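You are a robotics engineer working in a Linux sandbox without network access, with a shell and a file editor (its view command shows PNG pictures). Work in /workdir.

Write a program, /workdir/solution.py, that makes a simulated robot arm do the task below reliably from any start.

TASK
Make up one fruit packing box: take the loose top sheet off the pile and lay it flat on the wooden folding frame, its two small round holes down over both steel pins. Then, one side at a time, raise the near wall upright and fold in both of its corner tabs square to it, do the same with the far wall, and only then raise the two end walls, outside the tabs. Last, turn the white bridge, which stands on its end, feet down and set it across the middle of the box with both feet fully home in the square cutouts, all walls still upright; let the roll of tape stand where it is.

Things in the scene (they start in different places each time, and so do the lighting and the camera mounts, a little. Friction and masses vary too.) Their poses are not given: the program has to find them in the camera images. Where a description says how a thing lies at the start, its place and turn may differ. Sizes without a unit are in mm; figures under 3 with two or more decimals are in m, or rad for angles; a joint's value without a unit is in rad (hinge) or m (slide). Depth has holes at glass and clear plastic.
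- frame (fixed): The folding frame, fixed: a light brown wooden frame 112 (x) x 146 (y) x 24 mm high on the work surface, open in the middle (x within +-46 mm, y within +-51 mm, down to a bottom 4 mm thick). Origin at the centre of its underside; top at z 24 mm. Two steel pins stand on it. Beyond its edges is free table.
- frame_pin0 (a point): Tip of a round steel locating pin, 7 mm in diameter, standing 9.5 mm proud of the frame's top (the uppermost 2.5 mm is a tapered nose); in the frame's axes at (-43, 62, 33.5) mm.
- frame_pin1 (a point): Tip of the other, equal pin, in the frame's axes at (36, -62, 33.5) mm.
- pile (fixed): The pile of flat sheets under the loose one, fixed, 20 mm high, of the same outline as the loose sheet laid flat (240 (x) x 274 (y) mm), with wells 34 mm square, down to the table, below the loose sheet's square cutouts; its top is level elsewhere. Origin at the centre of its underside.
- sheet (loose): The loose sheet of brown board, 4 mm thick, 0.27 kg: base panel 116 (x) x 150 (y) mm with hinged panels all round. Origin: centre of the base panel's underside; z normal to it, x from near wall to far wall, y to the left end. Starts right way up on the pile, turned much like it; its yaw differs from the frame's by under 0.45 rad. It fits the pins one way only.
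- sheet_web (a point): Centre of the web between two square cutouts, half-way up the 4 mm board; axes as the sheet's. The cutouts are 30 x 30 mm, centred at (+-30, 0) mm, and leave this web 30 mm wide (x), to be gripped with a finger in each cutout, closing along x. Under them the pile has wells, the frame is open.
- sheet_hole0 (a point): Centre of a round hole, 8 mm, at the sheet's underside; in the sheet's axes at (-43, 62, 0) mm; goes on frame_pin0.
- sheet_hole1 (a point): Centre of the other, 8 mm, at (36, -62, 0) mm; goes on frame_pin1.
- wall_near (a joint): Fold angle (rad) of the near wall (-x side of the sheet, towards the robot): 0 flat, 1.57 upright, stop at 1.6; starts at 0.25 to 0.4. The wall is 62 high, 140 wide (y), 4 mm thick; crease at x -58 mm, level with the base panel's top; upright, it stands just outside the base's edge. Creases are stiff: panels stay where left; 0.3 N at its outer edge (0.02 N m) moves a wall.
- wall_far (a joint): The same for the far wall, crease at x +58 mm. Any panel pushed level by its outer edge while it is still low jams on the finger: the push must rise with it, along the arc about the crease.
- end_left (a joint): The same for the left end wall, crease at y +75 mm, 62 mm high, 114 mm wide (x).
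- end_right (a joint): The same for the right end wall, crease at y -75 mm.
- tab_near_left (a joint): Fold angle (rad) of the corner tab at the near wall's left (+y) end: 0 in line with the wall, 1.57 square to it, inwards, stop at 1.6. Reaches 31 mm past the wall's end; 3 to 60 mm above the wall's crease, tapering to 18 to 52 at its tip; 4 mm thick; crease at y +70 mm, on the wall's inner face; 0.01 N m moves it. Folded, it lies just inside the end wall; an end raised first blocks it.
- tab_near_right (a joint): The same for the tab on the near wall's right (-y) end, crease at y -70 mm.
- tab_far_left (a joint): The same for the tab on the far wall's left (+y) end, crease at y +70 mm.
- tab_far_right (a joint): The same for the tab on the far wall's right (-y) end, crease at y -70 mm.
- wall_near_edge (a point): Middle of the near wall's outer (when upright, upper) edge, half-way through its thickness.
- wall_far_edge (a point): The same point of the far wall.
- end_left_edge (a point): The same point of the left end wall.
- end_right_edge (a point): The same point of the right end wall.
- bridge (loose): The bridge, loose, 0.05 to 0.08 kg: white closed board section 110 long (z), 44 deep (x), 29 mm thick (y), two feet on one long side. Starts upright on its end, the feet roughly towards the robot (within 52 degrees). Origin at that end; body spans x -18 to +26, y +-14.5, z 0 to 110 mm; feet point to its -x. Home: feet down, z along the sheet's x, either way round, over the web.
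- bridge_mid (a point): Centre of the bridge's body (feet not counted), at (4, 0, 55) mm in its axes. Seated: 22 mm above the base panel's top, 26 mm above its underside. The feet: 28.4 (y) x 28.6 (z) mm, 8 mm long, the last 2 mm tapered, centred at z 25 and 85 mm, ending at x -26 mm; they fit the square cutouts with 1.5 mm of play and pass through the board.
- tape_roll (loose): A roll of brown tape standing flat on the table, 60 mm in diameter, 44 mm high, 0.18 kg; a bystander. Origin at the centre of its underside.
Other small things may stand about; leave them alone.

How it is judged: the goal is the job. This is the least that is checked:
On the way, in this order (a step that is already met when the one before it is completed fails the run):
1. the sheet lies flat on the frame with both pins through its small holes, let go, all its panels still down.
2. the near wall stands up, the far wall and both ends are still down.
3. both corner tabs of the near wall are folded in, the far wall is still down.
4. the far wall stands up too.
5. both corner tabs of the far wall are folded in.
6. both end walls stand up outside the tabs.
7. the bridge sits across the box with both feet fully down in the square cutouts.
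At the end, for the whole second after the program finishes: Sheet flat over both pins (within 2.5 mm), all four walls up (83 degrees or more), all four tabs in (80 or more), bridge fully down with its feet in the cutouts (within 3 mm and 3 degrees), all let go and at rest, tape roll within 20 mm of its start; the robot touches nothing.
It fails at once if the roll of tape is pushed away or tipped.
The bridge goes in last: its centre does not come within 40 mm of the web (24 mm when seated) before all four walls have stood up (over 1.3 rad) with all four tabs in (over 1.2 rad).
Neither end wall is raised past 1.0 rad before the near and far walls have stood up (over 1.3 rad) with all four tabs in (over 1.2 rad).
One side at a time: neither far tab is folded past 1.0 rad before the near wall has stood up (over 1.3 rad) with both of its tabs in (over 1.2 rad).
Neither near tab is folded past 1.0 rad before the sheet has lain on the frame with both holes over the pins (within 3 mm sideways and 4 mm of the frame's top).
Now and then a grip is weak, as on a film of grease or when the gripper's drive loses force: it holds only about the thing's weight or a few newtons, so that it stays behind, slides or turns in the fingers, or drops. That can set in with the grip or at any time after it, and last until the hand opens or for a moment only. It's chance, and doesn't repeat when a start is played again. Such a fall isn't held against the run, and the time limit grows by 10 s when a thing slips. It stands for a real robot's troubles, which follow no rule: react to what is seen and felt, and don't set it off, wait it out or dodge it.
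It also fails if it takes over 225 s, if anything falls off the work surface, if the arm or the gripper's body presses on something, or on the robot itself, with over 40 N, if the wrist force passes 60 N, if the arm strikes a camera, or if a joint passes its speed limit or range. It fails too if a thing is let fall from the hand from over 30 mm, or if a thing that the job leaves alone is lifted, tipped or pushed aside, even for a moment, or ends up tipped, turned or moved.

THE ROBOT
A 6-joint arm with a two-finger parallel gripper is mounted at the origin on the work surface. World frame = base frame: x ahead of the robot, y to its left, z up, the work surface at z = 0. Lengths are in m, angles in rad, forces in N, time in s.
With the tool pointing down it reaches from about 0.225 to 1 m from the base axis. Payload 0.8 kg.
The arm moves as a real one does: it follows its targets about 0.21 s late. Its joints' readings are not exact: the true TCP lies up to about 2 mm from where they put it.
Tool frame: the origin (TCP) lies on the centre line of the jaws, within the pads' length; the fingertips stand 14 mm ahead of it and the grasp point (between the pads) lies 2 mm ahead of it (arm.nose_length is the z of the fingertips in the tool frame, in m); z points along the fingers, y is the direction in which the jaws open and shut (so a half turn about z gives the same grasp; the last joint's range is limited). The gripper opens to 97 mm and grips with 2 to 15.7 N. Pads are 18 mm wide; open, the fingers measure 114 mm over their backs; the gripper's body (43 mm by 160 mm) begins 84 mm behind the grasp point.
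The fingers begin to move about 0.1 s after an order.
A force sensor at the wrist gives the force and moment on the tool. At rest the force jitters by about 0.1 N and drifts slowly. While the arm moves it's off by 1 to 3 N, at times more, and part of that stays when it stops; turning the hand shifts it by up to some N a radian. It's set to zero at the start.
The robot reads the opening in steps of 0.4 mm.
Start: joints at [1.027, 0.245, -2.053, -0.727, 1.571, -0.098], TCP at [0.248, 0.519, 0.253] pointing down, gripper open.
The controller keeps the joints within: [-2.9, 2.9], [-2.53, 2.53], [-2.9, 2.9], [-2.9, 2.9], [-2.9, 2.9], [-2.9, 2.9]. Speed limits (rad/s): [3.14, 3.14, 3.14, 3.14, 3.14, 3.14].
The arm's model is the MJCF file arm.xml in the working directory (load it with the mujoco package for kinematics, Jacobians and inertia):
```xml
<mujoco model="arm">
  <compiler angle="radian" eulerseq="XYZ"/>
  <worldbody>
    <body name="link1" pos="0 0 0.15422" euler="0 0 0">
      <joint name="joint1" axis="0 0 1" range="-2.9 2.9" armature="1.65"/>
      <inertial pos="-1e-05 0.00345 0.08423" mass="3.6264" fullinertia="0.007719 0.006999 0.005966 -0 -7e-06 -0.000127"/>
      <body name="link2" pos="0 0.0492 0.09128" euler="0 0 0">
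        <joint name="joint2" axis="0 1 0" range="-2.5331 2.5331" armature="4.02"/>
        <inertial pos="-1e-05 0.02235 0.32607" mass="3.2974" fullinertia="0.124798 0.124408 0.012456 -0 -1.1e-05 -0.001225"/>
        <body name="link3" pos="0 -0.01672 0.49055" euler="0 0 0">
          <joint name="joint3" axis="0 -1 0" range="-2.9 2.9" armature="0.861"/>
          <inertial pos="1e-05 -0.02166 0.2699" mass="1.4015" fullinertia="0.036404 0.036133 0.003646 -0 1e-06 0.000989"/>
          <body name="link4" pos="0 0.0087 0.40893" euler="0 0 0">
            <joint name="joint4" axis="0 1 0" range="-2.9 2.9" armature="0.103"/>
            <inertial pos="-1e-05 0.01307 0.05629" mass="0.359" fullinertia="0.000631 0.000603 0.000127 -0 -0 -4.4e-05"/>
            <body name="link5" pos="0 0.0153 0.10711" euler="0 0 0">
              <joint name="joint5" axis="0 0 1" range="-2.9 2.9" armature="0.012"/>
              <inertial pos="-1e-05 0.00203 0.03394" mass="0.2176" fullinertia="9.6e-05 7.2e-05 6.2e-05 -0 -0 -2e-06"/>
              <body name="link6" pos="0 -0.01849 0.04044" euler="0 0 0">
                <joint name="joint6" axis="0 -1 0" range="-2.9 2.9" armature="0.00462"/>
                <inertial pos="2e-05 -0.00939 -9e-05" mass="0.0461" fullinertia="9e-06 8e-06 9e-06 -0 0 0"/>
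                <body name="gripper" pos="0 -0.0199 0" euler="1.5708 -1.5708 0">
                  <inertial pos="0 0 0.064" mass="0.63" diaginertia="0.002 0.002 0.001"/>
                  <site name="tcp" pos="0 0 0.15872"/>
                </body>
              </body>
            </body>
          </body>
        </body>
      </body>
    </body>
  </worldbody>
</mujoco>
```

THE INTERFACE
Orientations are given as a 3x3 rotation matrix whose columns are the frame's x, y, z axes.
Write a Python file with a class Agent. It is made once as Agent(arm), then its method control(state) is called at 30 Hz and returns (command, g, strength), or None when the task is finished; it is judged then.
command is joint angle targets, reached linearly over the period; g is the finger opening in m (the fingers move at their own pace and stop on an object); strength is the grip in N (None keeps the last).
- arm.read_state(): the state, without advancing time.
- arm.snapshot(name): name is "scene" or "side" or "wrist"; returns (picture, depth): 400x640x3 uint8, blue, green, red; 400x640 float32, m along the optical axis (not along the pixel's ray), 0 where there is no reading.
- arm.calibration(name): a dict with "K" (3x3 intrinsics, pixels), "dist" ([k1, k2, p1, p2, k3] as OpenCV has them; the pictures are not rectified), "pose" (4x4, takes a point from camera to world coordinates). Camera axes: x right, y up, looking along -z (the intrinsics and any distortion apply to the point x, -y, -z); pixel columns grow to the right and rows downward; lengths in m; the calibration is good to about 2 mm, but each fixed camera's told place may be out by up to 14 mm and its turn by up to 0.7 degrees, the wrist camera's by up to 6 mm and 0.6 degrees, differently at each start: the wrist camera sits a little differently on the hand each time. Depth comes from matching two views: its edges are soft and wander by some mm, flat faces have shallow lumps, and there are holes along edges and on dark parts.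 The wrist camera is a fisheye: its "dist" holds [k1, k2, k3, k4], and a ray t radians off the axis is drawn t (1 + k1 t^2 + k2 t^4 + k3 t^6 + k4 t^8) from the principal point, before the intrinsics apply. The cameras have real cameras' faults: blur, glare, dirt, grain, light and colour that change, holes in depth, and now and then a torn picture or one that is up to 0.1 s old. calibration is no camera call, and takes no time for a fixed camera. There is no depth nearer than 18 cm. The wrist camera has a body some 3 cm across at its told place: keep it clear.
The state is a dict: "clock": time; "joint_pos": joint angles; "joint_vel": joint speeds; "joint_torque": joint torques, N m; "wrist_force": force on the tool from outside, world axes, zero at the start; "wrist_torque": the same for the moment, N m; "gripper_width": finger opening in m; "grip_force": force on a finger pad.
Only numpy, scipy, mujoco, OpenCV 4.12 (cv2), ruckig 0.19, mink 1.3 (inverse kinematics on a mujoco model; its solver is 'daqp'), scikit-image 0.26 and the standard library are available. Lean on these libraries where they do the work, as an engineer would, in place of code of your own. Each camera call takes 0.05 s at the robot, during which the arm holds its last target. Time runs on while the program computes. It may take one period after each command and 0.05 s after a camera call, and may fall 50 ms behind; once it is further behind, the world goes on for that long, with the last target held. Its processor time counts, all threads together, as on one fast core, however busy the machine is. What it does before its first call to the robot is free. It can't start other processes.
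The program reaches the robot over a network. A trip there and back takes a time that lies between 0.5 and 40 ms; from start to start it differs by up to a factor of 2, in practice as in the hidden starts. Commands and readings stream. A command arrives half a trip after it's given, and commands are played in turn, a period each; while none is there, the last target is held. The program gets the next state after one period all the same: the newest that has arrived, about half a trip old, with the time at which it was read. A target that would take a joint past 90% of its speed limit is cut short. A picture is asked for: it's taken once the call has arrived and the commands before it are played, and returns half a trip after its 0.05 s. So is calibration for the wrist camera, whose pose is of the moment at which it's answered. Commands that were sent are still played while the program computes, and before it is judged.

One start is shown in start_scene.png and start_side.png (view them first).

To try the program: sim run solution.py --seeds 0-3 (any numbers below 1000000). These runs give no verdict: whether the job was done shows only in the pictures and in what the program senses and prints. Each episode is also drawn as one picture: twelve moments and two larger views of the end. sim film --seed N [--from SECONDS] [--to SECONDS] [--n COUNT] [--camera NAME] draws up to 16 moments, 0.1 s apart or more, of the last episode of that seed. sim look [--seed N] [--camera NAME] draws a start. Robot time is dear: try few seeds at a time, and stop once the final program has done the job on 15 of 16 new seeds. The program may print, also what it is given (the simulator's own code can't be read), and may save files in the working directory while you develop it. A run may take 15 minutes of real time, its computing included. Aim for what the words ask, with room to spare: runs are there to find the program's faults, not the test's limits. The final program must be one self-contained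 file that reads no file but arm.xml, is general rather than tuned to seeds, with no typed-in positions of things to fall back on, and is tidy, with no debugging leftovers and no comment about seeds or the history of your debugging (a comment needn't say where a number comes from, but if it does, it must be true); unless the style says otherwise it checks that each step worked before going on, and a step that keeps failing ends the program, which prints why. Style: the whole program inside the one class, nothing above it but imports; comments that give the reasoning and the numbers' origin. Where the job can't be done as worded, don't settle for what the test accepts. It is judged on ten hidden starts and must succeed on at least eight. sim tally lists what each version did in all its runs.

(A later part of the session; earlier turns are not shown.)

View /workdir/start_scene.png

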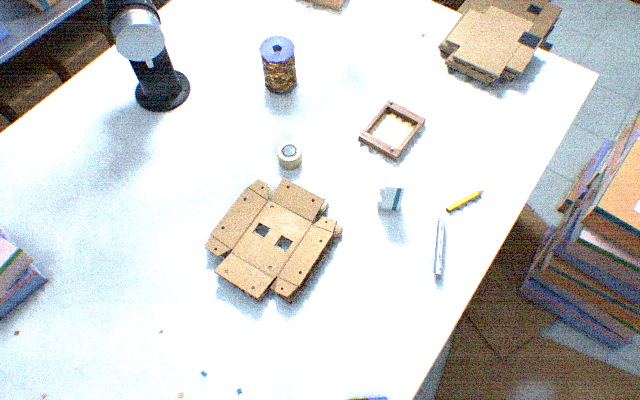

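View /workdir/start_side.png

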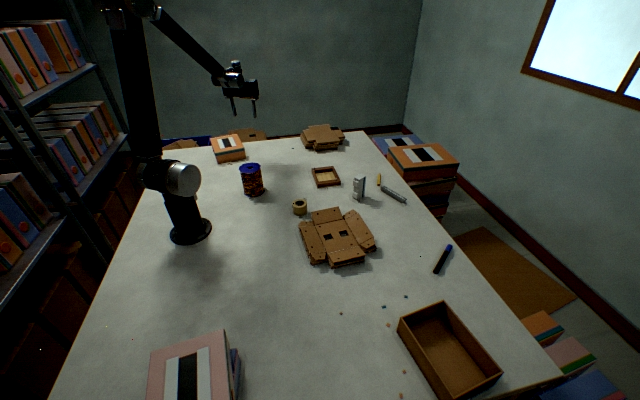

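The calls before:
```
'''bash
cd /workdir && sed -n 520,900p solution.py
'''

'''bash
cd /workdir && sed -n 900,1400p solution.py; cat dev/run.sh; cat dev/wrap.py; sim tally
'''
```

```text
                to_camera = np.linalg.inv(hand @ mount) @ parts
                rows = self.match_outline(solid[1], to_camera, image, reach, held)
                found.append(rows if held else np.r_[rows, self.match_faces(solid[0], to_camera, image, reach)])
            view = np.repeat(np.arange(len(views)), [len(rows) for rows in found])
            rows = np.vstack(found)
            part, edge = rows[:, 0].astype(int), rows[:, 10]

            def misfit(x):
                parts, mount = layout(x)
                M = (np.linalg.inv(parts)[None] @ (hands @ mount)[:, None])[view, part]
                P = np.einsum("nij,nj->ni", M[:, :3, :3], rows[:, 7:10]) + M[:, :3, 3]
                return np.r_[(((P - rows[:, 1:4]) * rows[:, 4:7]).sum(1) - edge * x[-1]) / 0.001, x / spread]

            result = optimize.least_squares(misfit, x, x_scale=spread, loss="soft_l1", max_nfev=6)
            x = result.x
        good = abs(result.fun[:len(rows)]) < 1.5
        return x, (good & (edge == 0)).sum() / len(views), (good & (edge == 1)).sum() / len(views)

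    def calibrate(self, rough):
        """Finds the frame and the camera's true mount together.

        The told mount may be 6 mm out, and the holes have only 0.5 mm of play on the pins. Views with
        the hand turned show the sideways error, and one with it leaning shows the error along the
        fingers. It leans towards the robot: leaning away drops the forearm towards the table.
        """
        cal = self.arm.calibration("wrist")
        self.K, self.dist = cal["K"], np.asarray(cal["dist"], float)
        self.grid = self.rays(np.mgrid[:400, :640][::-1].reshape(2, -1).T).reshape(400, 640, 3)
        # Camera axes are OpenCV's from here on.
        told = self.mount = np.linalg.inv(self.hand()) @ cal["pose"] @ np.diag([1.0, -1, -1, 1])

        guess = self.pose((*rough[:2], 0), rough[2])
        yield from self.swing(guess @ self.down((0, 0, 0.25), np.pi / 2))
        views = [(yield from self.look(guess @ self.down((0, 0, 0.15), np.pi / 2)))]
        points = self.points(views[0], 2)
        points = points[np.abs(self.into(guess, points)[:, :2]).max(1) < 0.12]
        x, y, yaw = self.locate(points, self.frame_shape, 0.12, rough[2] + np.arange(-0.15, 0.16, 0.05), 0.003)
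        guess = self.pose((x, y, 0), yaw)
        for T in (self.down((0, 0.02, 0.12), -np.pi / 2), self.down((0.06, 0, 0.13), 0, 0.6),
                  self.down((-0.02, 0, 0.12))):
            views.append((yield from self.look(guess @ T)))

        def layout(x):
            return (guess @ self.nudge(x))[None], told @ self.nudge(x[6:])

        spread = [0.02, 0.02, 0.002, 0.01, 0.01, 0.1] + [0.004] * 3 + [0.007] * 3
        x, _, edges = self.fit(self.frame_solid, layout, spread, views, (0.015, 0.012, 0.006, 0.003, 0.003))
        if edges < 70:  # of about 150 on a good fit
            raise self.Failure("the frame is not where the scene camera showed it")
        (self.frame,), self.mount = layout(x)
        self.seat = self.frame @ self.pose((0, 0, 0.024))

    def in_hand(self, solid, parts, hold, enough):
        """The hand's true pose in the held thing's axes, or None if that cannot be made out.

        The thing is nearer than the depth's 18 cm, so it shows as a sharp blank against the table.
        Flat pads leave it free only to slide along them and to pivot about the jaws' axis.
        """
        mask = np.isfinite(self.depth("wrist", 3)).astype(np.float32)
        view = np.eye(4), cv2.GaussianBlur(cv2.medianBlur(mask, 5), (0, 0), 1.0)
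        held = np.linalg.inv(hold) @ parts
        tries = []
        for slide, pivot in itertools.product((0, 0.008), (0, -0.15, 0.15)):
            def layout(x):
                return self.nudge((x[0], x[1], slide + x[2], 0, pivot + x[3], x[4])) @ held, self.mount

            x, _, edges = self.fit(solid, layout, [0.004, 0.0002, 0.003, 0.05, 0.002], [view],
                                   (0.01, 0.006, 0.003, 0.002), held=True)
            tries.append((edges, np.linalg.inv(layout(x)[0][0])))
            if edges >= enough and np.abs(x[:3]).max() < 0.003 and abs(x[3]) < 0.05:
                break
        edges, hold = max(tries, key=lambda t: t[0])
        return hold if edges >= enough else None

    # ---------------------------------------------------------------- the sheet

    def panels(self, angles):
        """Poses of the base and the four walls in the sheet's axes."""
        return np.array([np.eye(4)] + [c @ self.nudge((0, 0, 0, 0, -a, 0)) for c, a in zip(self.creases, angles)])

    def fit_sheet(self, guess, view, reaches):
        """The sheet's pose, its walls' angles, and whether the view bears them out."""
        def layout(x):
            return guess @ self.nudge(x) @ self.panels(self.walls + x[6:10]), self.mount

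        x, faces, edges = self.fit(self.sheet_solid, layout, [0.02, 0.02, 0.01] + [0.1] * 3 + [0.2] * 4,
                                   [view], reaches)
        # The flat sheet gives about 680 face and 200 edge samples.
        return guess @ self.nudge(x), self.walls + x[6:10], faces > 450 and edges > 80

    def spot_sheet(self, view, xy, yaw):
        """Pose of the sheet near (xy, yaw), lying level or propped on something; None if not found."""
        points = self.points(view, 2)
        points = points[np.linalg.norm(points[:, :2] - xy, axis=1) < 0.22]
        for shift in ((0, 0), (0, 0.05), (0, -0.05), (0.05, 0), (-0.05, 0)):
            guess = self.pose((*(xy + shift), 0), yaw)
            for _ in range(2):  # level on the base panel, find the outline, and once more from there
                base = points[np.linalg.norm(points[:, :2] - guess[:2, 3], axis=1) < 0.055]
                if len(base) < 100:
                    break
                a, b, c = self.plane(base, (0.015, 0.008, 0.004, 0.002))
                up = np.array([-a, -b, 1]) / np.linalg.norm([a, b, 1])
                left = np.cross(up, guess[:3, 0])
                top = np.r_[guess[:2, 3], guess[:2, 3] @ (a, b) + c]
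                level = self.axes(top - 0.024 * up, left / np.linalg.norm(left), up)
                x, y, turn = self.locate(self.into(level, points), self.sheet_shape, 0.17,
                                         np.arange(-0.3, 0.31, 0.06), 0.004)
                guess = level @ self.pose((x, y, 0.02), turn)
            sheet, walls, good = self.fit_sheet(guess, view, (0.02, 0.015, 0.008, 0.004, 0.003))
            if good:
                self.walls = walls
                return sheet
        return None

    def find_sheet(self, xy, yaw, height):
        """Looks for the sheet from the given height, and again from close by unless it is on the pins."""
        self.opening = self.OPEN
        yield from self.rise(self.HOVER)
        for z in (height, 0.26):
            view = yield from self.look(self.down((*xy, z), yaw + np.pi / 2))
            sheet = self.spot_sheet(view, xy, yaw)
            if sheet is not None:
                break
        else:
            raise self.Failure("the sheet is not to be found")
        if not self.on_pins(sheet):
            view = yield from self.look(sheet @ self.down((0, -0.015, 0.125), np.pi / 2))
            closer, walls, good = self.fit_sheet(sheet, view, (0.006, 0.004, 0.003))
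            if good:
                sheet, self.walls = closer, walls
        return sheet, view

    def on_pins(self, sheet):
        """Both holes within 1.5 mm of the pins' feet: the play is 0.5 mm, and a pin is 9.5 mm high."""
        holes = np.array([(-0.043, 0.062, 0), (0.036, -0.062, 0)])
        off = self.into(self.seat, self.out_of(sheet, holes)) - holes
        return np.abs(off).max() < 0.0015 and sheet[:3, 2] @ self.seat[:3, 2] > np.cos(0.02)

    def web_grip(self, sheet, view):
        """Where to shut on the web, (x, y) in the sheet's axes, and how far under it the fingertips may go.

        The sheet lies some mm off the pile's wells, so the pile shows as a ledge in the cutouts and
        would stop a finger. The jaws then shut over the pile's web and slide the sheet there.
        """
        eye = self.into(sheet, (view[0] @ self.mount)[:3, 3])
        P = self.into(sheet, self.points(view))
        deep = P[P[:, 2] < -0.008]
        x, y, _ = (eye + (deep - eye) * (eye[2] / (eye[2] - deep[:, 2:]))).T  # where those rays pass the sheet
        wells = [(abs(x - side) < 0.017) & (abs(y) < 0.017) for side in (-0.03, 0.03)]
        ledge = middle = 0.0
        if all(well.sum() > 200 and np.ptp(y[well]) > 0.019 and np.ptp(x[well]) > 0.015 for well in wells):
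            ledge = np.percentile(x[wells[0]], 98) + np.percentile(x[wells[1]], 2)
            middle = np.mean(np.percentile(y[wells[0] | wells[1]], (2, 98)))
        # The highest thing under either finger; a fallen sheet may have no room beneath it at all.
        under = [P[(abs(P[:, 0] - ledge / 2 - side) < 0.005) & (abs(P[:, 1] - middle) < 0.007), 2]
                 for side in (-0.03, 0.03)]
        floor = max(np.percentile(z, 80) if len(z) else 0.0 for z in under)
        room = np.clip(-floor - 0.003, -0.0003, 0.014)
        # The ledge looks wider than it feels: the fingers meet the pile's web at about 0.8 of it.
        return 0.8 * ledge * (room > 0), middle * (room > 0), room

    def route(self, start):
        """Level sheet poses from start to the seat. They bend round the bridge, which a fall would topple."""
        tall = self.obstacles()
        tall = tall[tall[:, 2] > 0.07][::2, :2]
        a, b = (np.r_[T[:2, 3], self.heading(T)] for T in (start, self.seat))

        def room(path):  # the sheet's outline is two crossed rectangles
            dx, dy = (tall[None] - path[:, None, :2]).transpose(2, 0, 1)
            cos, sin = np.cos(path[:, 2:]), np.sin(path[:, 2:])
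            x, y = abs(cos * dx + sin * dy), abs(cos * dy - sin * dx)
            return np.min([np.hypot((x - w).clip(0), (y - h).clip(0)) for w, h in ((0.12, 0.101), (0.057, 0.137))],
                          axis=(0, 2), initial=1.0)

        # Out to one side, across and back, with round corners; the narrowest such bend that is clear.
        turn = np.linspace(0, np.pi, 25)[:, None]
        onward = a + (1 - np.cos(turn)) / 2 * (b - a)
        bow = np.array([b[1] - a[1], a[0] - b[0], 0]) / max(np.hypot(*(b - a)[:2]), 0.3) * np.sin(turn).clip(0) ** 0.7
        ends = room(np.array([a, b]))
        for swerve in sorted(np.arange(-0.18, 0.181, 0.02), key=abs):
            path = onward + swerve * bow
            # 20 mm to spare, except near an end that has less.
            need = np.min([0.8 * r + 0.15 * np.hypot(*(path - end)[:, :2].T) for r, end in zip(ends, (a, b))], axis=0)
            if (room(path) > need.clip(0, 0.02)).all():
                return [self.pose((x, y, self.CARRY), yaw) for x, y, yaw in path]
        return [self.pose((x, y, self.HOVER), yaw) for x, y, yaw in onward]  # over the top instead

    def move_sheet(self, sheet, view):
        """One try at taking the sheet to the pins. Returns where to look for it afterwards."""
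        x, y, room = self.web_grip(sheet, view)
        hold = self.down((0, y, self.arm.nose_length - room), np.pi / 2)
        enter = sheet @ self.pose((0.6 * x, 0, 0)) @ hold  # the middle of what is open in the cutouts
        self.opening = 0.051  # puts the 8.5 mm fingers in the middle of the cutouts
        yield from self.glide([enter @ self.pose((0, 0, -0.009 - room))], 0.2)
        yield from self.settle(0.001)
        yield from self.push([enter], 0.02 if room > 0.01 else 0.008, 5)
        yield from self.push([self.fk(self.q) @ self.pose((0, 0.4 * x, 0))], 0.03, 8)
        yield from self.fingers(0)
        hold[2, 3] = self.into(sheet, self.hand()[:3, 3])[2]

        sheet = sheet @ self.pose((x, 0, 0))
        path = self.route(sheet)
        if not (yield from self.glide([path[0] @ hold], 0.15, self.lost)):
            return sheet
        if not (yield from self.glide([T @ hold for T in path], 0.25, self.lost)) \
                or not (yield from self.settle(0.002, self.lost)):
            return self.hand() @ np.linalg.inv(hold)

        seen = self.in_hand(self.sheet_solid, self.panels(self.walls), hold, 35)
        if seen is None:  # it hangs askew: set it down by feel, and take it afresh
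            yield from self.push([self.raised(self.seat @ hold, 0.01)], 0.03, 6, holding=True)
        else:
            # Unguarded only to 30 mm above the seat, where the fingertips would still clear a dropped sheet.
            goal = self.seat @ seen
            if (yield from self.glide([self.raised(goal, 0.04)], 0.15, self.lost)):
                yield from self.line_up(goal, 0.03)
                yield from self.push([goal], 0.018, 7, holding=True)
        if not self.lost():
            yield from self.fingers(0.045)
        return self.seat

    def lay_sheet(self, xy, yaw):
        sheet, view = yield from self.find_sheet(xy, yaw, 0.19)
        for _ in range(6):
            if self.on_pins(sheet):  # but a fall has bent a panel up
                yield from self.flatten_wall(self.walls.argmax())
            else:
                sheet = yield from self.move_sheet(sheet, view)
            height = 0.2 if self.lost() else 0.165  # a dropped sheet needs a wider view
            yield from self.rise(self.CARRY)
            sheet, view = yield from self.find_sheet(sheet[:2, 3], self.heading(sheet), height)
            if self.on_pins(sheet) and self.walls.max() < 0.44:
                return
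        raise self.Failure("the sheet would not lie flat over the pins")

    # ---------------------------------------------------------------- folding

    def inspect(self):
        """Measures the fold angles from above, by where the panels' rims are about their creases."""
        yield from self.rise(self.HOVER)
        self.box_view = yield from self.look(self.seat @ self.down((-0.045, 0, 0.135)))
        points = self.into(self.seat, self.points(self.box_view))
        points = points[(np.abs(points[:, :2]).max(1) < 0.15) & (points[:, 2] > 0.01)]
        for wall, crease in enumerate(self.creases):
            out, along, up = self.into(crease, points).T
            # The middle of the wall is left out for the bridge, the ends for the tabs.
            rim = (abs(abs(along) - 0.033) < 0.013) & (abs(np.hypot(out, up) - 0.0615) < 0.0025) & (out > -0.02)
            if rim.sum() > 30:  # the far wall is out of the picture while it is down
                angle = np.median(np.arctan2(up, out)[rim])
                self.walls[wall] = angle + 0.025 * (angle > 1)  # upright, the rim lies outside the inner face
        for wall, end in itertools.product((self.NEAR, self.FAR), (-1, 1)):
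            up, along, inward = self.into(self.creases[wall] @ self.pose(pitch=-self.walls[wall]), points).T
            out = end * along - 0.07
            r, turn = np.hypot(out, inward), np.arctan2(inward, out)
            # A tab's upper edge falls from 60 to 52 mm over its 31 mm; its middle is 2 mm off the face.
            rim = (abs(r - 0.022) < 0.008) & (abs(up - 0.06 + r * 8 / 31) < 0.003) & (abs(turn - 0.6) < 1.3)
            self.tabs[wall, end] = np.median(turn[rim] + 0.002 / r[rim]) if rim.sum() > 10 else 0.0

    def stroke(self, ways, speed, away):
        """Comes down with shut fingers, pushes along one of the ways (lists of poses), backs off and goes up.

        A way starts at its lowest and outermost pose. The first with 20 mm to spare there is
        taken, or else the one with the most.
        """
        obstacles = self.obstacles()
        obstacles = obstacles[np.linalg.norm(obstacles - ways[0][0][:3, 3], axis=1) < 0.22]
        obstacles = np.r_[obstacles, np.zeros((3, 3))]  # the robot's foot, so that there always are some
        poses = max(ways, key=lambda way: min(self.clearance(way[0], 0, obstacles), 0.02))
        self.opening = 0
        yield from self.rise(self.HOVER)
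        yield from self.swing(self.at_height(poses[0], self.HOVER))
        yield from self.glide([self.raised(poses[0], 0.012)], 0.2, accel=0.8)
        yield from self.push(poses, speed, 10)
        clear = self.fk(self.q)
        clear[:3, 3] += 0.008 * away
        yield from self.glide([clear], 0.1)
        yield from self.rise(self.HOVER)

    def pusher(self, wall, lean, side_lean=0.0, side=0):
        """The hand's pose from the leading edge (or, with side, corner) of its tips, in a crease's axes."""
        T = self.pose(roll=-side * side_lean) @ self.down(lean=lean) \
            @ self.pose((self.PAD, -side * self.BACK, -self.arm.nose_length))
        # The same turn of the hand serves two opposite walls.
        return T @ self.pose(yaw=np.pi) if wall in (self.NEAR, self.RIGHT) else T

    def push_wall(self, wall, goal):
        """Carries the wall's outer edge round its arc on the side of the fingers.

        They lean in under the edge, and at first rise a little faster than it, so that friction
        lifts and does not jam. More lean would bring the forearm down near the clutter.
        """
        crease = self.seat @ self.creases[wall]
        a = np.linspace(self.walls[wall] - 0.08, goal, 24)
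        edge_x, edge_z = 0.062 * np.cos(a) + 0.004 * np.sin(a), 0.062 * np.sin(a) - 0.004 * np.cos(a)
        overlap = np.interp(a, (0.2, 0.7, 1.2), (0.011, 0.007, 0.012))
        ways = []
        for lean, along in itertools.product((0.22, 0.14, 0.06), (0, -0.023, 0.023, -0.045, 0.045)):
            slope = np.maximum(a, np.pi / 2 - lean)  # the tip lies down the finger or, later, down the wall
            x, z = edge_x - overlap * np.cos(slope), edge_z - overlap * np.sin(slope)
            hand = self.pusher(wall, lean)
            tips = [(x[0] + 0.006, z[0]), *zip(x, z)]  # it comes down 6 mm further out
            ways.append([crease @ self.nudge((x, along, z, 0, 0, 0)) @ hand for x, z in tips])
        yield from self.stroke(ways, 0.06, crease[:3, 0])

    def flatten_wall(self, wall):
        """Presses a wall back to where it starts, with the fingertips' outer edge 50 mm from the crease."""
        crease = self.seat @ self.creases[wall]
        hand = self.pusher(wall, 0)
        way = [crease @ self.pose((0.05 * np.cos(a) - 2 * self.PAD, 0, 0.05 * np.sin(a))) @ hand
               for a in np.linspace(self.walls[wall] + 0.2, 0.3, 12)]
        yield from self.stroke([way], 0.04, crease[:3, 2])

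    def push_tab(self, wall, end, goal):
        """Takes a corner of the fingertips round the tab's crease.

        The corner leads, far out and low (24 mm up, where the tab spans 15 to 54), so that the push
        has less moment about the wall's crease than the 0.02 N m that moves the wall.
        """
        crease = self.seat @ self.creases[wall]
        a = np.linspace(min(self.tabs[wall, end], 1.2) - 0.3, goal, 20)
        root = 0.024 * np.cos(self.walls[wall])
        ways = []
        for radius, lean in ((0.025, 0.15), (0.022, 0.1), (0.018, 0.06)):
            out, inward = radius * np.cos(a) + 0.004 * np.sin(a), radius * np.sin(a) - 0.004 * np.cos(a)
            hand = self.pusher(wall, lean, lean, end)
            ways.append([crease @ self.nudge((x, y, 0.024, 0, 0, 0)) @ hand
                         for x, y in zip(root - inward, end * (0.07 + out))])
        yield from self.stroke(ways, 0.04, end * crease[:3, 1])

    def raise_walls(self, walls):
        """Aims just short of square: the stop at 1.6 would tip the sheet, and the bridge needs the room."""
        for attempt in range(4):
            low = [wall for wall in walls if self.walls[wall] < 1.49]  # 85 degrees
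            if not low:
                return
            if attempt == 3:
                raise self.Failure(f"the {self.NAMES[low[0]]} would not stand up")
            for wall in low:
                yield from self.push_wall(wall, 1.535 + 0.025 * attempt)
            yield from self.inspect()

    def fold_tabs(self, wall):
        for attempt in range(4):
            out = [end for end in (-1, 1) if self.tabs[wall, end] < 1.48]  # 85 degrees
            if not out:
                return
            if attempt == 3:
                raise self.Failure(f"a tab of the {self.NAMES[wall]} would not fold in")
            for end in out:
                yield from self.push_tab(wall, end, 1.55 + 0.05 * attempt)
            yield from self.inspect()

    # ---------------------------------------------------------------- the bridge

    def without_bridge(self, points):
        """The scene camera's points, less those within its error of the bridge as last seen."""
        p = self.into(self.bridge, points)
        return points[np.linalg.norm(p - p.clip(self.BRIDGE_CORNERS[0], self.BRIDGE_CORNERS[-1]), axis=1) > 0.025]

    def bridge_guesses(self, view):
        """Poses of the bridge that would explain a flat patch of the size of one of its faces."""
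        hand, depth = view
        with np.errstate(invalid="ignore"):  # smoothing that also closes small holes
            depth = cv2.blur(np.nan_to_num(depth), (5, 5)) / cv2.blur(np.isfinite(depth).astype(np.float32), (5, 5))
        P = self.point_map((hand, depth), 2)
        bend = sum(np.linalg.norm(np.roll(P, 2, k) + np.roll(P, -2, k) - 2 * P, axis=2) for k in (0, 1))
        labels, _ = ndimage.label((bend < 0.0018) & (P[..., 2] > 0.015) & (P[..., 2] < 0.16))
        ex, ey, ez = np.eye(3)
        # Length, width, middle, outward normal and lengthwise axis of: back, feet side, flank, end, sole.
        faces = ((0.11, 0.029, (0.026, 0, 0.055), ex, [ez]),
                 (0.11, 0.029, (-0.022, 0, 0.055), -ex, [ez]),
                 (0.11, 0.049, (0.001, 0.0145, 0.055), ey, [ez, -ez]),
                 (0.044, 0.029, (0.004, 0, 0.11), ez, [ex, -ex]),
                 (0.027, 0.027, (-0.026, 0, 0.025), -ex, [ez, -ez, ey, -ey]))
        for label in np.nonzero(np.bincount(labels.ravel())[1:] > 40)[0] + 1:
            patch = P[labels == label]
            middle = patch.mean(0)
            basis = np.linalg.eigh(np.cov(patch.T))[1].T[::-1]
            normal = basis[2] * np.sign(basis[2, 2])
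            corners = cv2.boxPoints(cv2.minAreaRect(((patch - middle) @ basis[:2].T).astype(np.float32)))
            short, long = sorted(np.diff(corners[:3], axis=0) @ basis[:2], key=np.linalg.norm)
```

```text
            short, long = sorted(np.diff(corners[:3], axis=0) @ basis[:2], key=np.linalg.norm)
            size = np.linalg.norm([long, short], axis=1) + 0.009  # blur eats into the patch all round
            seen = self.axes(middle + corners.mean(0) @ basis[:2], long / np.linalg.norm(long), normal)
            for length, width, centre, outward, ways in faces:
                if normal[2] > 0.5 and abs(size[0] - length) < 0.005 + 0.2 * length and abs(size[1] - width) < 0.01:
                    yield from (seen @ np.linalg.inv(self.axes(centre, way, outward)) for way in ways)

    def spot_bridge(self, view):
        """The best supported pose of the bridge in a view, however it lies; None if there is none."""
        best, most = None, 0
        for guess in self.bridge_guesses(view):
            centred = guess @ self.pose(self.BRIDGE_MID)

            def layout(x):
                return (centred @ self.nudge(x) @ self.pose(-self.BRIDGE_MID))[None], self.mount

            x, faces, edges = self.fit(self.bridge_solid, layout, [0.01] * 3 + [0.1] * 3, [view],
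                                       (0.008, 0.004, 0.002))
            pose = layout(x)[0][0]
            due = len(self.outline(self.bridge_solid[1], np.linalg.inv(view[0] @ self.mount) @ pose[None])[0])
            # It cannot reach into the table; its smallest face, an end, has 60 samples; and
            # unlike a patch of the frame or the box it stands out along much of its outline.
            sunk = self.out_of(pose, self.BRIDGE_CORNERS)[:, 2].min() < -0.005
            score = faces - 0.2 * (due - edges)
            if not sunk and faces >= 50 and edges > 0.3 * due and score > most:
                best, most = pose, score
        return best

    def find_bridge(self, xy):
        """Sets self.bridge from a view straight above it, searching round xy if need be."""
        def above(xy):  # the lean makes up for the camera's own, so that it looks straight down
            return self.pose((*xy, 0), np.arctan2(xy[1], xy[0])) @ self.down((-0.043, 0, 0.19), 0, -0.2)

        self.opening = self.OPEN
        yield from self.rise(0.18)
        for shift in ((0, 0), (0.1, 0), (0, 0.15), (-0.1, 0), (0, -0.15)):
            spot = xy + shift
            for _ in range(2):
                bridge = self.spot_bridge((yield from self.look(above(spot))))
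                if bridge is None:
                    break
                self.bridge, aimed, spot = bridge, spot, self.out_of(bridge, self.BRIDGE_MID)[:2]
                if np.linalg.norm(spot - aimed) < 0.04:
                    return
        raise self.Failure("the bridge is not to be found")

    def reachable(self, T, opening):
        """Joints for hand pose T, or None if it is out of reach or the hand would touch something there."""
        if self.clearance(T, opening, self.things) < 0.002:
            return None
        q = self.solve(T)
        # The forearm's end has to stay above the clutter, which is up to 0.13 m tall.
        return q if q is not None and self.config.data.body("link4").xpos[2] > 0.18 else None

    def free_spot(self):
        """The place on the table nearest the bridge with room to turn it: 63 mm half diagonal, and 30."""
        xy = self.out_of(self.bridge, self.BRIDGE_MID)[:2]
        spots = xy + np.mgrid[-25:26, -25:26].reshape(2, -1).T * 0.01
        spots = spots[abs(np.linalg.norm(spots, axis=1) - 0.58) < 0.17]  # where the hand can lean freely
        room = cKDTree(self.things[:, :2]).query(spots, distance_upper_bound=0.1)[0]
        return spots[np.argmax(room.clip(0, 0.093) - 0.05 * np.linalg.norm(spots - xy, axis=1))]

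    def resting(self, top, xy, yaw):
        """Pose of the bridge on the table at xy, with its axis `top` pointing up."""
        T = self.pose((*xy, 0), yaw) @ np.linalg.inv(self.axes(self.BRIDGE_MID, np.roll(top, 1), top))
        return self.raised(T, -self.out_of(T, self.BRIDGE_CORNERS)[:, 2].min())

    def holds(self, bridge, turning):
        """Clear holds on the bridge: (hand in its axes, jaw opening, joints, its axis to put upward).

        For a quarter turn the hand leans one way to take it and the other way to put it down. From its
        end it goes onto its feet; from its back or its flank, after a fall, onto its end.
        """
        ex, ey, ez = np.eye(3)
        k = np.abs(bridge[2, :3]).argmax()
        top = np.eye(3)[k] * np.sign(bridge[2, k])
        on_flank = k == 1
        new_tops = [top] if not turning else [ex] if k == 2 else [] if top[0] > 0 else [ez, -ez]
        for new_top, flip in itertools.product(new_tops, (1, -1)):
            if not turning:  # from above, 11 to 20 mm below its top
                grasp, width = self.BRIDGE_MID + top * (0.008, 0.003, 0.035)[k], 0.044 if on_flank else 0.029
            elif on_flank:  # between the back and the sole of the foot that goes up
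                grasp, width = (0, 0, 0.055) + 0.03 * new_top + 0.006 * top, 0.052
            else:
                grasp, width = self.BRIDGE_MID + 0.005 * (top + new_top), 0.029
            # A lean of 40 degrees at the taking keeps the camera above the box's walls.
            pointing = -(np.cos(0.7) * top + np.sin(0.7) * new_top)
            hold = self.axes(grasp, flip * (ex if on_flank else ey), pointing / np.linalg.norm(pointing))
            q = self.reachable(bridge @ hold, width + 0.02)
            if q is not None:
                yield hold, width + 0.02, q, new_top

    def plan_turn(self):
        """(hold, jaw opening, resting pose) for a quarter turn or, if none is clear, a move to where one is."""
        spot = self.free_spot()
        for turning in (True, False):
            plans = []
            for hold, opening, start, top in self.holds(self.bridge, turning):
                for yaw in np.arange(12) * np.pi / 6:
                    rest = self.resting(top, spot, yaw)
                    end = self.reachable(rest @ hold, opening)
                    if end is not None:
                        cost = np.abs(end - start).max() + max(abs(start[5]), abs(end[5]))  # little travel and twist
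                        plans.append((cost, hold, opening, rest))
            for _, hold, opening, rest in sorted(plans, key=lambda plan: plan[0]):
                # The next move has to be possible too, even if it comes to rest a little turned.
                turned = (self.pose((*spot, 0), a) @ self.pose((*-spot, 0)) @ rest for a in (-0.15, 0.15))
                if rest[2, 0] > 0.9 or all(any(self.holds(bridge, True)) for bridge in turned):
                    return hold, opening, rest
        raise self.Failure("there is no room to take hold of the bridge")

    def take_bridge(self, hold, opening):
        grasp = self.bridge @ hold
        self.opening = opening
        back = max(0.06, (0.16 - grasp[2, 3]) / -grasp[2, 2])  # start above everything
        yield from self.swing(grasp @ self.pose((0, 0, -back)))
        yield from self.glide([grasp @ self.pose((0, 0, -0.045))], 0.2)
        yield from self.push([grasp], 0.06, 8)
        yield from self.fingers(0)

    def carry_bridge(self, goal, height):
        """Lifts, then turns and moves the hand to above goal; False if the bridge was lost on the way."""
        start = self.fk(self.q)
        height = max(height, start[2, 3] + 0.02)
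        a, b = (np.r_[T[:2, 3], Rotation.from_matrix(T[:3, :3] * (1, -1, -1)).as_euler("ZYX")] for T in (start, goal))
        # Of the two ways round, take the one that keeps the last joint within its range.
        dq = self.solve(goal) - self.q
        b[2] = a[2] + dq[0] - dq[5] + self.wrap(b[2] - a[2] - dq[0] + dq[5])
        path = [self.pose((x, y, height), yaw, pitch, roll + np.pi) for x, y, yaw, pitch, roll in np.linspace(a, b, 12)]
        return (yield from self.glide(path[:1], 0.15, self.lost)) and (yield from self.glide(path, 0.22, self.lost))

    def put_down(self, goal, opening):
        """Lowers the bridge onto the table by feel (it may have shifted in the fingers) and lets go."""
        yield from self.settle(0.01)
        if (yield from self.push([self.raised(goal, 0.006)], 0.045, 5, holding=True)):
            yield from self.push([self.raised(goal, -0.002)], 0.012, 3, holding=True)
        yield from self.fingers(opening)
        yield from self.glide([self.fk(self.q) @ self.pose((0, 0, -0.06))], 0.2)

    def turn_bridge(self):
        """One regrip on the table. Returns where to look for the bridge afterwards."""
        hold, opening, rest = self.plan_turn()
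        yield from self.take_bridge(hold, opening)
        goal = rest @ hold
        # Turned on the spot it need only clear the pile; otherwise it has to clear the box as well.
        low = np.linalg.norm(goal[:2, 3] - self.hand()[:2, 3]) < 0.08
        lever = np.linalg.norm(hold[:3, 3] - self.BRIDGE_MID)
        if not (yield from self.carry_bridge(goal, (0.093 if low else 0.165) + lever)):
            return self.hand()[:2, 3]
        yield from self.put_down(goal, opening)
        return self.out_of(rest, self.BRIDGE_MID)[:2]

    def insert_bridge(self, home):
        """One try at setting the feet-down bridge into the box. Returns where to look for it afterwards."""
        ex, ey, _ = np.eye(3)
        hold = self.axes((0.012, 0, 0.055), -ey, -ex)  # from straight above, 14 mm below its back
        ways = [(abs(q[5]), k) for k, bridge in enumerate((self.bridge, self.bridge @ self.end_for_end))
                if (q := self.reachable(bridge @ hold, 0.045)) is not None]
        if not ways:
            return (yield from self.turn_bridge())
        if min(ways)[1]:
            self.bridge = self.bridge @ self.end_for_end
        yield from self.take_bridge(hold, 0.045)
        if not (yield from self.carry_bridge(home @ hold, 0.145)):  # the feet 17 mm above the walls
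            return self.hand()[:2, 3]

        for _ in range(3):
            if not (yield from self.settle(0.002, self.lost)):
                return self.hand()[:2, 3]
            seen = self.in_hand(self.bridge_solid, np.eye(4)[None], hold, 35)
            if seen is None or np.linalg.norm(self.gap(hold, seen)[3:]) > 0.25:
                break
            hold = seen
            goal = home @ hold
            yield from self.line_up(goal, 0.072)  # body 10 mm above the walls
            if (yield from self.push([self.raised(goal, 0.011)], 0.04, 4, holding=True)):
                yield from self.push([self.raised(goal, -0.001)], 0.012, 7, holding=True)
            if self.lost():
                return home[:2, 3]
            if self.hand()[2, 3] < goal[2, 3] + 0.012:  # inside the walls, so it is safe to let go
                yield from self.fingers(0.045)
                return self.out_of(home, self.BRIDGE_MID)[:2]
            yield from self.glide([self.at_height(goal, 0.145)], 0.1)

        # It sits badly in the fingers: back to the table, which levels it, for a fresh grip.
        spot = self.free_spot()
        goal = self.down((*spot, hold[0, 3] + 0.026), np.arctan2(spot[1], spot[0]))
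        if (yield from self.carry_bridge(goal, 0.17)):
            yield from self.put_down(goal, 0.045)
        return self.hand()[:2, 3]

    def bridge_home(self):
        """The bridge's seated pose. The sheet has some play on the pins, so go by where it was last seen."""
        sheet, _, _ = self.fit_sheet(self.seat, self.box_view, (0.003, 0.002))
        if not self.on_pins(sheet):
            raise self.Failure("the box has come off the pins")
        x, y, _, _, _, yaw = self.gap(self.seat, sheet)
        return self.seat @ self.pose((x, y, 0), yaw) @ self.pose((0.055, 0, 0.022), pitch=-np.pi / 2)

    def map_table(self, pile):
        """Finds the bridge afresh, and brings up to date what the hand must keep clear of when turning it."""
        # The arm now hides part of the table, so the first survey is kept, but for the sheet on the pile.
        earlier = self.things[np.linalg.norm(self.things[:, :2] - pile, axis=1) > 0.16]
        things = np.r_[earlier, self.scene_points()[1] + self.scene_shift]
        # The box's thin walls show badly from afar, so they are put in as measured.
        things = things[np.abs(self.into(self.seat, things)[:, :2]).max(1) > 0.11]
        wall = np.mgrid[0:0.062:11j, -0.06:0.06:25j, -0.002:0:1j].reshape(3, -1).T
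        box = [self.out_of(self.seat @ T, wall) for T in self.panels(self.walls)[1:]]
        yield from self.find_bridge(self.out_of(self.bridge, self.BRIDGE_MID)[:2])
        self.things = np.vstack([self.without_bridge(things), *box])

    def seat_bridge(self, home):
        """Turns the bridge onto its feet on the table, then takes it from above into the box.

        Doing both in one grip would need the hand leaning far away from the robot over the box,
        which brings the forearm down to the table.
        """
        for _ in range(8):
            if self.bridge[2, 0] > 0.8:  # its back is up
                xy = yield from self.insert_bridge(home)
            else:
                xy = yield from self.turn_bridge()
            yield from self.find_bridge(xy)
            # Home, either way round: a foot caught on the board leaves it 6 to 8 mm high.
            for bridge in (self.bridge, self.bridge @ self.end_for_end):
                off = self.gap(home @ self.pose(self.BRIDGE_MID), bridge @ self.pose(self.BRIDGE_MID))
                if abs(off[0]) < 0.0015 and np.abs(off[1:3]).max() < 0.005 and np.abs(off[3:]).max() < 0.04:
                    return
        raise self.Failure("the bridge would not go home")
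cd /workdir; cat solution.py dev/wrap.py $2 > dev/try.py; sim run dev/try.py --seeds $1


import pickle, os, time, inspect
_Base = Agent
class Agent(_Base):
    def __init__(s, arm):
        super().__init__(arm); s.log=[]; s.shots=[]; s.phase=''; s.t_phase=0; s.count={}; np.set_printoptions(precision=1,suppress=True,linewidth=200)
    def note(s,*a): print(f"{s.state['clock']:6.1f}",*a)
    def depth(s,name,n):
        d=super().depth(name,n); s.shots.append((s.state['clock'],name,s.state['joint_pos'],(np.nan_to_num(d)*2e4).clip(0,65535).astype('u2'))); return d
    def fit(s,*a,**k):
        r=super().fit(*a,**k); s.lastfit=r; return r
    def calibrate(s,r):
        yield from super().calibrate(r); s.note('frame',s.frame[:3,3]*1e3,round(s.heading(s.frame),2),'mount',s.lastfit[0][6:12]*1e3,s.lastfit[1:])
    def in_hand(s,a,b,h,e):
        r=super().in_hand(a,b,h,e); s.note('in_hand',None if r is None else s.gap(h,r)*1e3,s.lastfit[2]); return r
    def web_grip(s,*a):
        r=super().web_grip(*a); s.note('web',np.array(r)*1e3); return r
    def find_sheet(s,*a):
        r=yield from super().find_sheet(*a); s.note('sheet',s.gap(s.seat,r[0])*1e3,np.degrees(s.walls),s.lastfit[1:]); return r
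    def find_bridge(s,*a):
        yield from super().find_bridge(*a); s.note('bridge',s.into(s.seat,s.out_of(s.bridge,s.BRIDGE_MID))*1e3,'up(deg)',np.degrees(np.arcsin(s.bridge[2,:3].clip(-1,1))))
    def inspect(s):
        yield from super().inspect(); s.note('walls',np.degrees(s.walls),'tabs',np.degrees(list(s.tabs.values())))
    def line_up(s,g,h):
        yield from super().line_up(g,h); s.note('line_up miss',(s.hand()-s.raised(g,h))[:3,3]*1e3); s.mark('lined')
    def push(s,p,v,l,**k):
        r=yield from super().push(p,v,l,**k)
        if not r: s.note('push stopped',v,l,(s.hand()-p[-1])[:3,3]*1e3)
        return r
    def route(s,a):
        r=super().route(a); s.note('route z',r[0][2,3],'bow',((r[10]-(r[0]+r[20])/2)[:2,3])*1e3); s.mark('sheet'); return r
    def take_bridge(s,h,o):
        yield from super().take_bridge(h,o); s.note('took',round(s.state['gripper_width']*1e3,1),'lean',round(np.degrees(np.arccos(min(1,-s.hand()[2,2])))),'q6',round(s.q[5],2)); s.mark('bridge')
    def mark(s,p): s.count[p]=s.count.get(p,0)+1; s.phase=(p,s.count[p]); s.t_phase=s.state['clock']
    def fault(s,r): return r
    def control(s,st):
        try: r=super().control(st)
        except Exception: s.dump(); raise
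        if len(s.log) and s.opening==0:
            if s.log[-1][19]>=.025>st['gripper_width'] and max(x[20] for x in s.log[-8:])>1: s.note('LOST')
            if s.log[-1][20]>12>st['grip_force'] : s.note('weak',st['grip_force'],st['gripper_width'])
        s.log.append(np.r_[st['clock'],st['joint_pos'],s.q,st['wrist_force'],st['wrist_torque'],st['gripper_width'],st['grip_force'],s.opening])
        if r is None: s.dump(); return r
        return s.fault(r)
    def dump(s):
        f=getattr(s,'frame',np.eye(4)); name=f"dev/data/r_{f[0,3]*1e3:.0f}_{f[1,3]*1e3:.0f}.pkl"; print(name)
        pickle.dump(dict(log=np.array(s.log),shots=s.shots,scene=s.arm.calibration('scene'),**{k:getattr(s,k,None) for k in ('frame','mount','K','dist','bridge','seat','things')}),open(name,'wb'))
    def stroke(s,ways,sp,aw):
        c=[min(s.clearance(w[0],0,s.obstacles()),.02) for w in ways]; k=int(np.argmax(c)); n=len(s.log)
        yield from super().stroke(ways,sp,aw)
        if k or c[k]<.02: s.note('way',k,round(c[k]*1e3),'maxF',np.linalg.norm(np.array(s.log[n:])[:,13:16],axis=1).max().round(1))
version 1, dev/probe0.py: 4 runs, on seeds 0-3; peak wrist force 0 N, highest fall 0 mm, largest shift of a thing to be left alone 0 mm
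version 2, dev/probe1.py: 3 runs, on seeds 0-2; peak wrist force 1 N, highest fall 0 mm, largest shift of a thing to be left alone 0 mm
version 3, dev/try.py: 1 runs, on seeds 1; peak wrist force 3 N, highest fall 0 mm, largest shift of a thing to be left alone 1 mm
version 4, dev/try.py: 1 runs, on seeds 1; peak wrist force 44 N, highest fall 0 mm, largest shift of a thing to be left alone 0 mm
version 5, dev/try.py: 1 runs, on seeds 1; peak wrist force 22 N, highest fall 0 mm, largest shift of a thing to be left alone 0 mm
version 6, dev/try.py: 2 runs, on seeds 1-2; peak wrist force 19 N, highest fall 1 mm, largest shift of a thing to be left alone 0 mm
version 7, dev/try.py: 4 runs, on seeds 3-6; peak wrist force 14 N, highest fall 0 mm, largest shift of a thing to be left alone 0 mm
version 8, dev/try.py: 2 runs, on seeds 7-8; peak wrist force 25 N, highest fall 41 mm, largest shift of a thing to be left alone 0 mm
version 9, dev/try.py: 32 runs, on seeds 100-131; peak wrist force 0 N, highest fall 0 mm, largest shift of a thing to be left alone 0 mm
version 10, dev/try.py: 4 runs, on seeds 114-115,117,125; peak wrist force 11 N, highest fall 0 mm, largest shift of a thing to be left alone 0 mm
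version 11, dev/try.py: 1 runs, on seeds 9; peak wrist force 27 N, highest fall 44 mm, largest shift of a thing to be left alone 0 mm
version 12, dev/try.py: 1 runs, on seeds 10; peak wrist force 9 N, highest fall 82 mm, largest shift of a thing to be left alone 1 mm
The program as it stands hasn't run.
```

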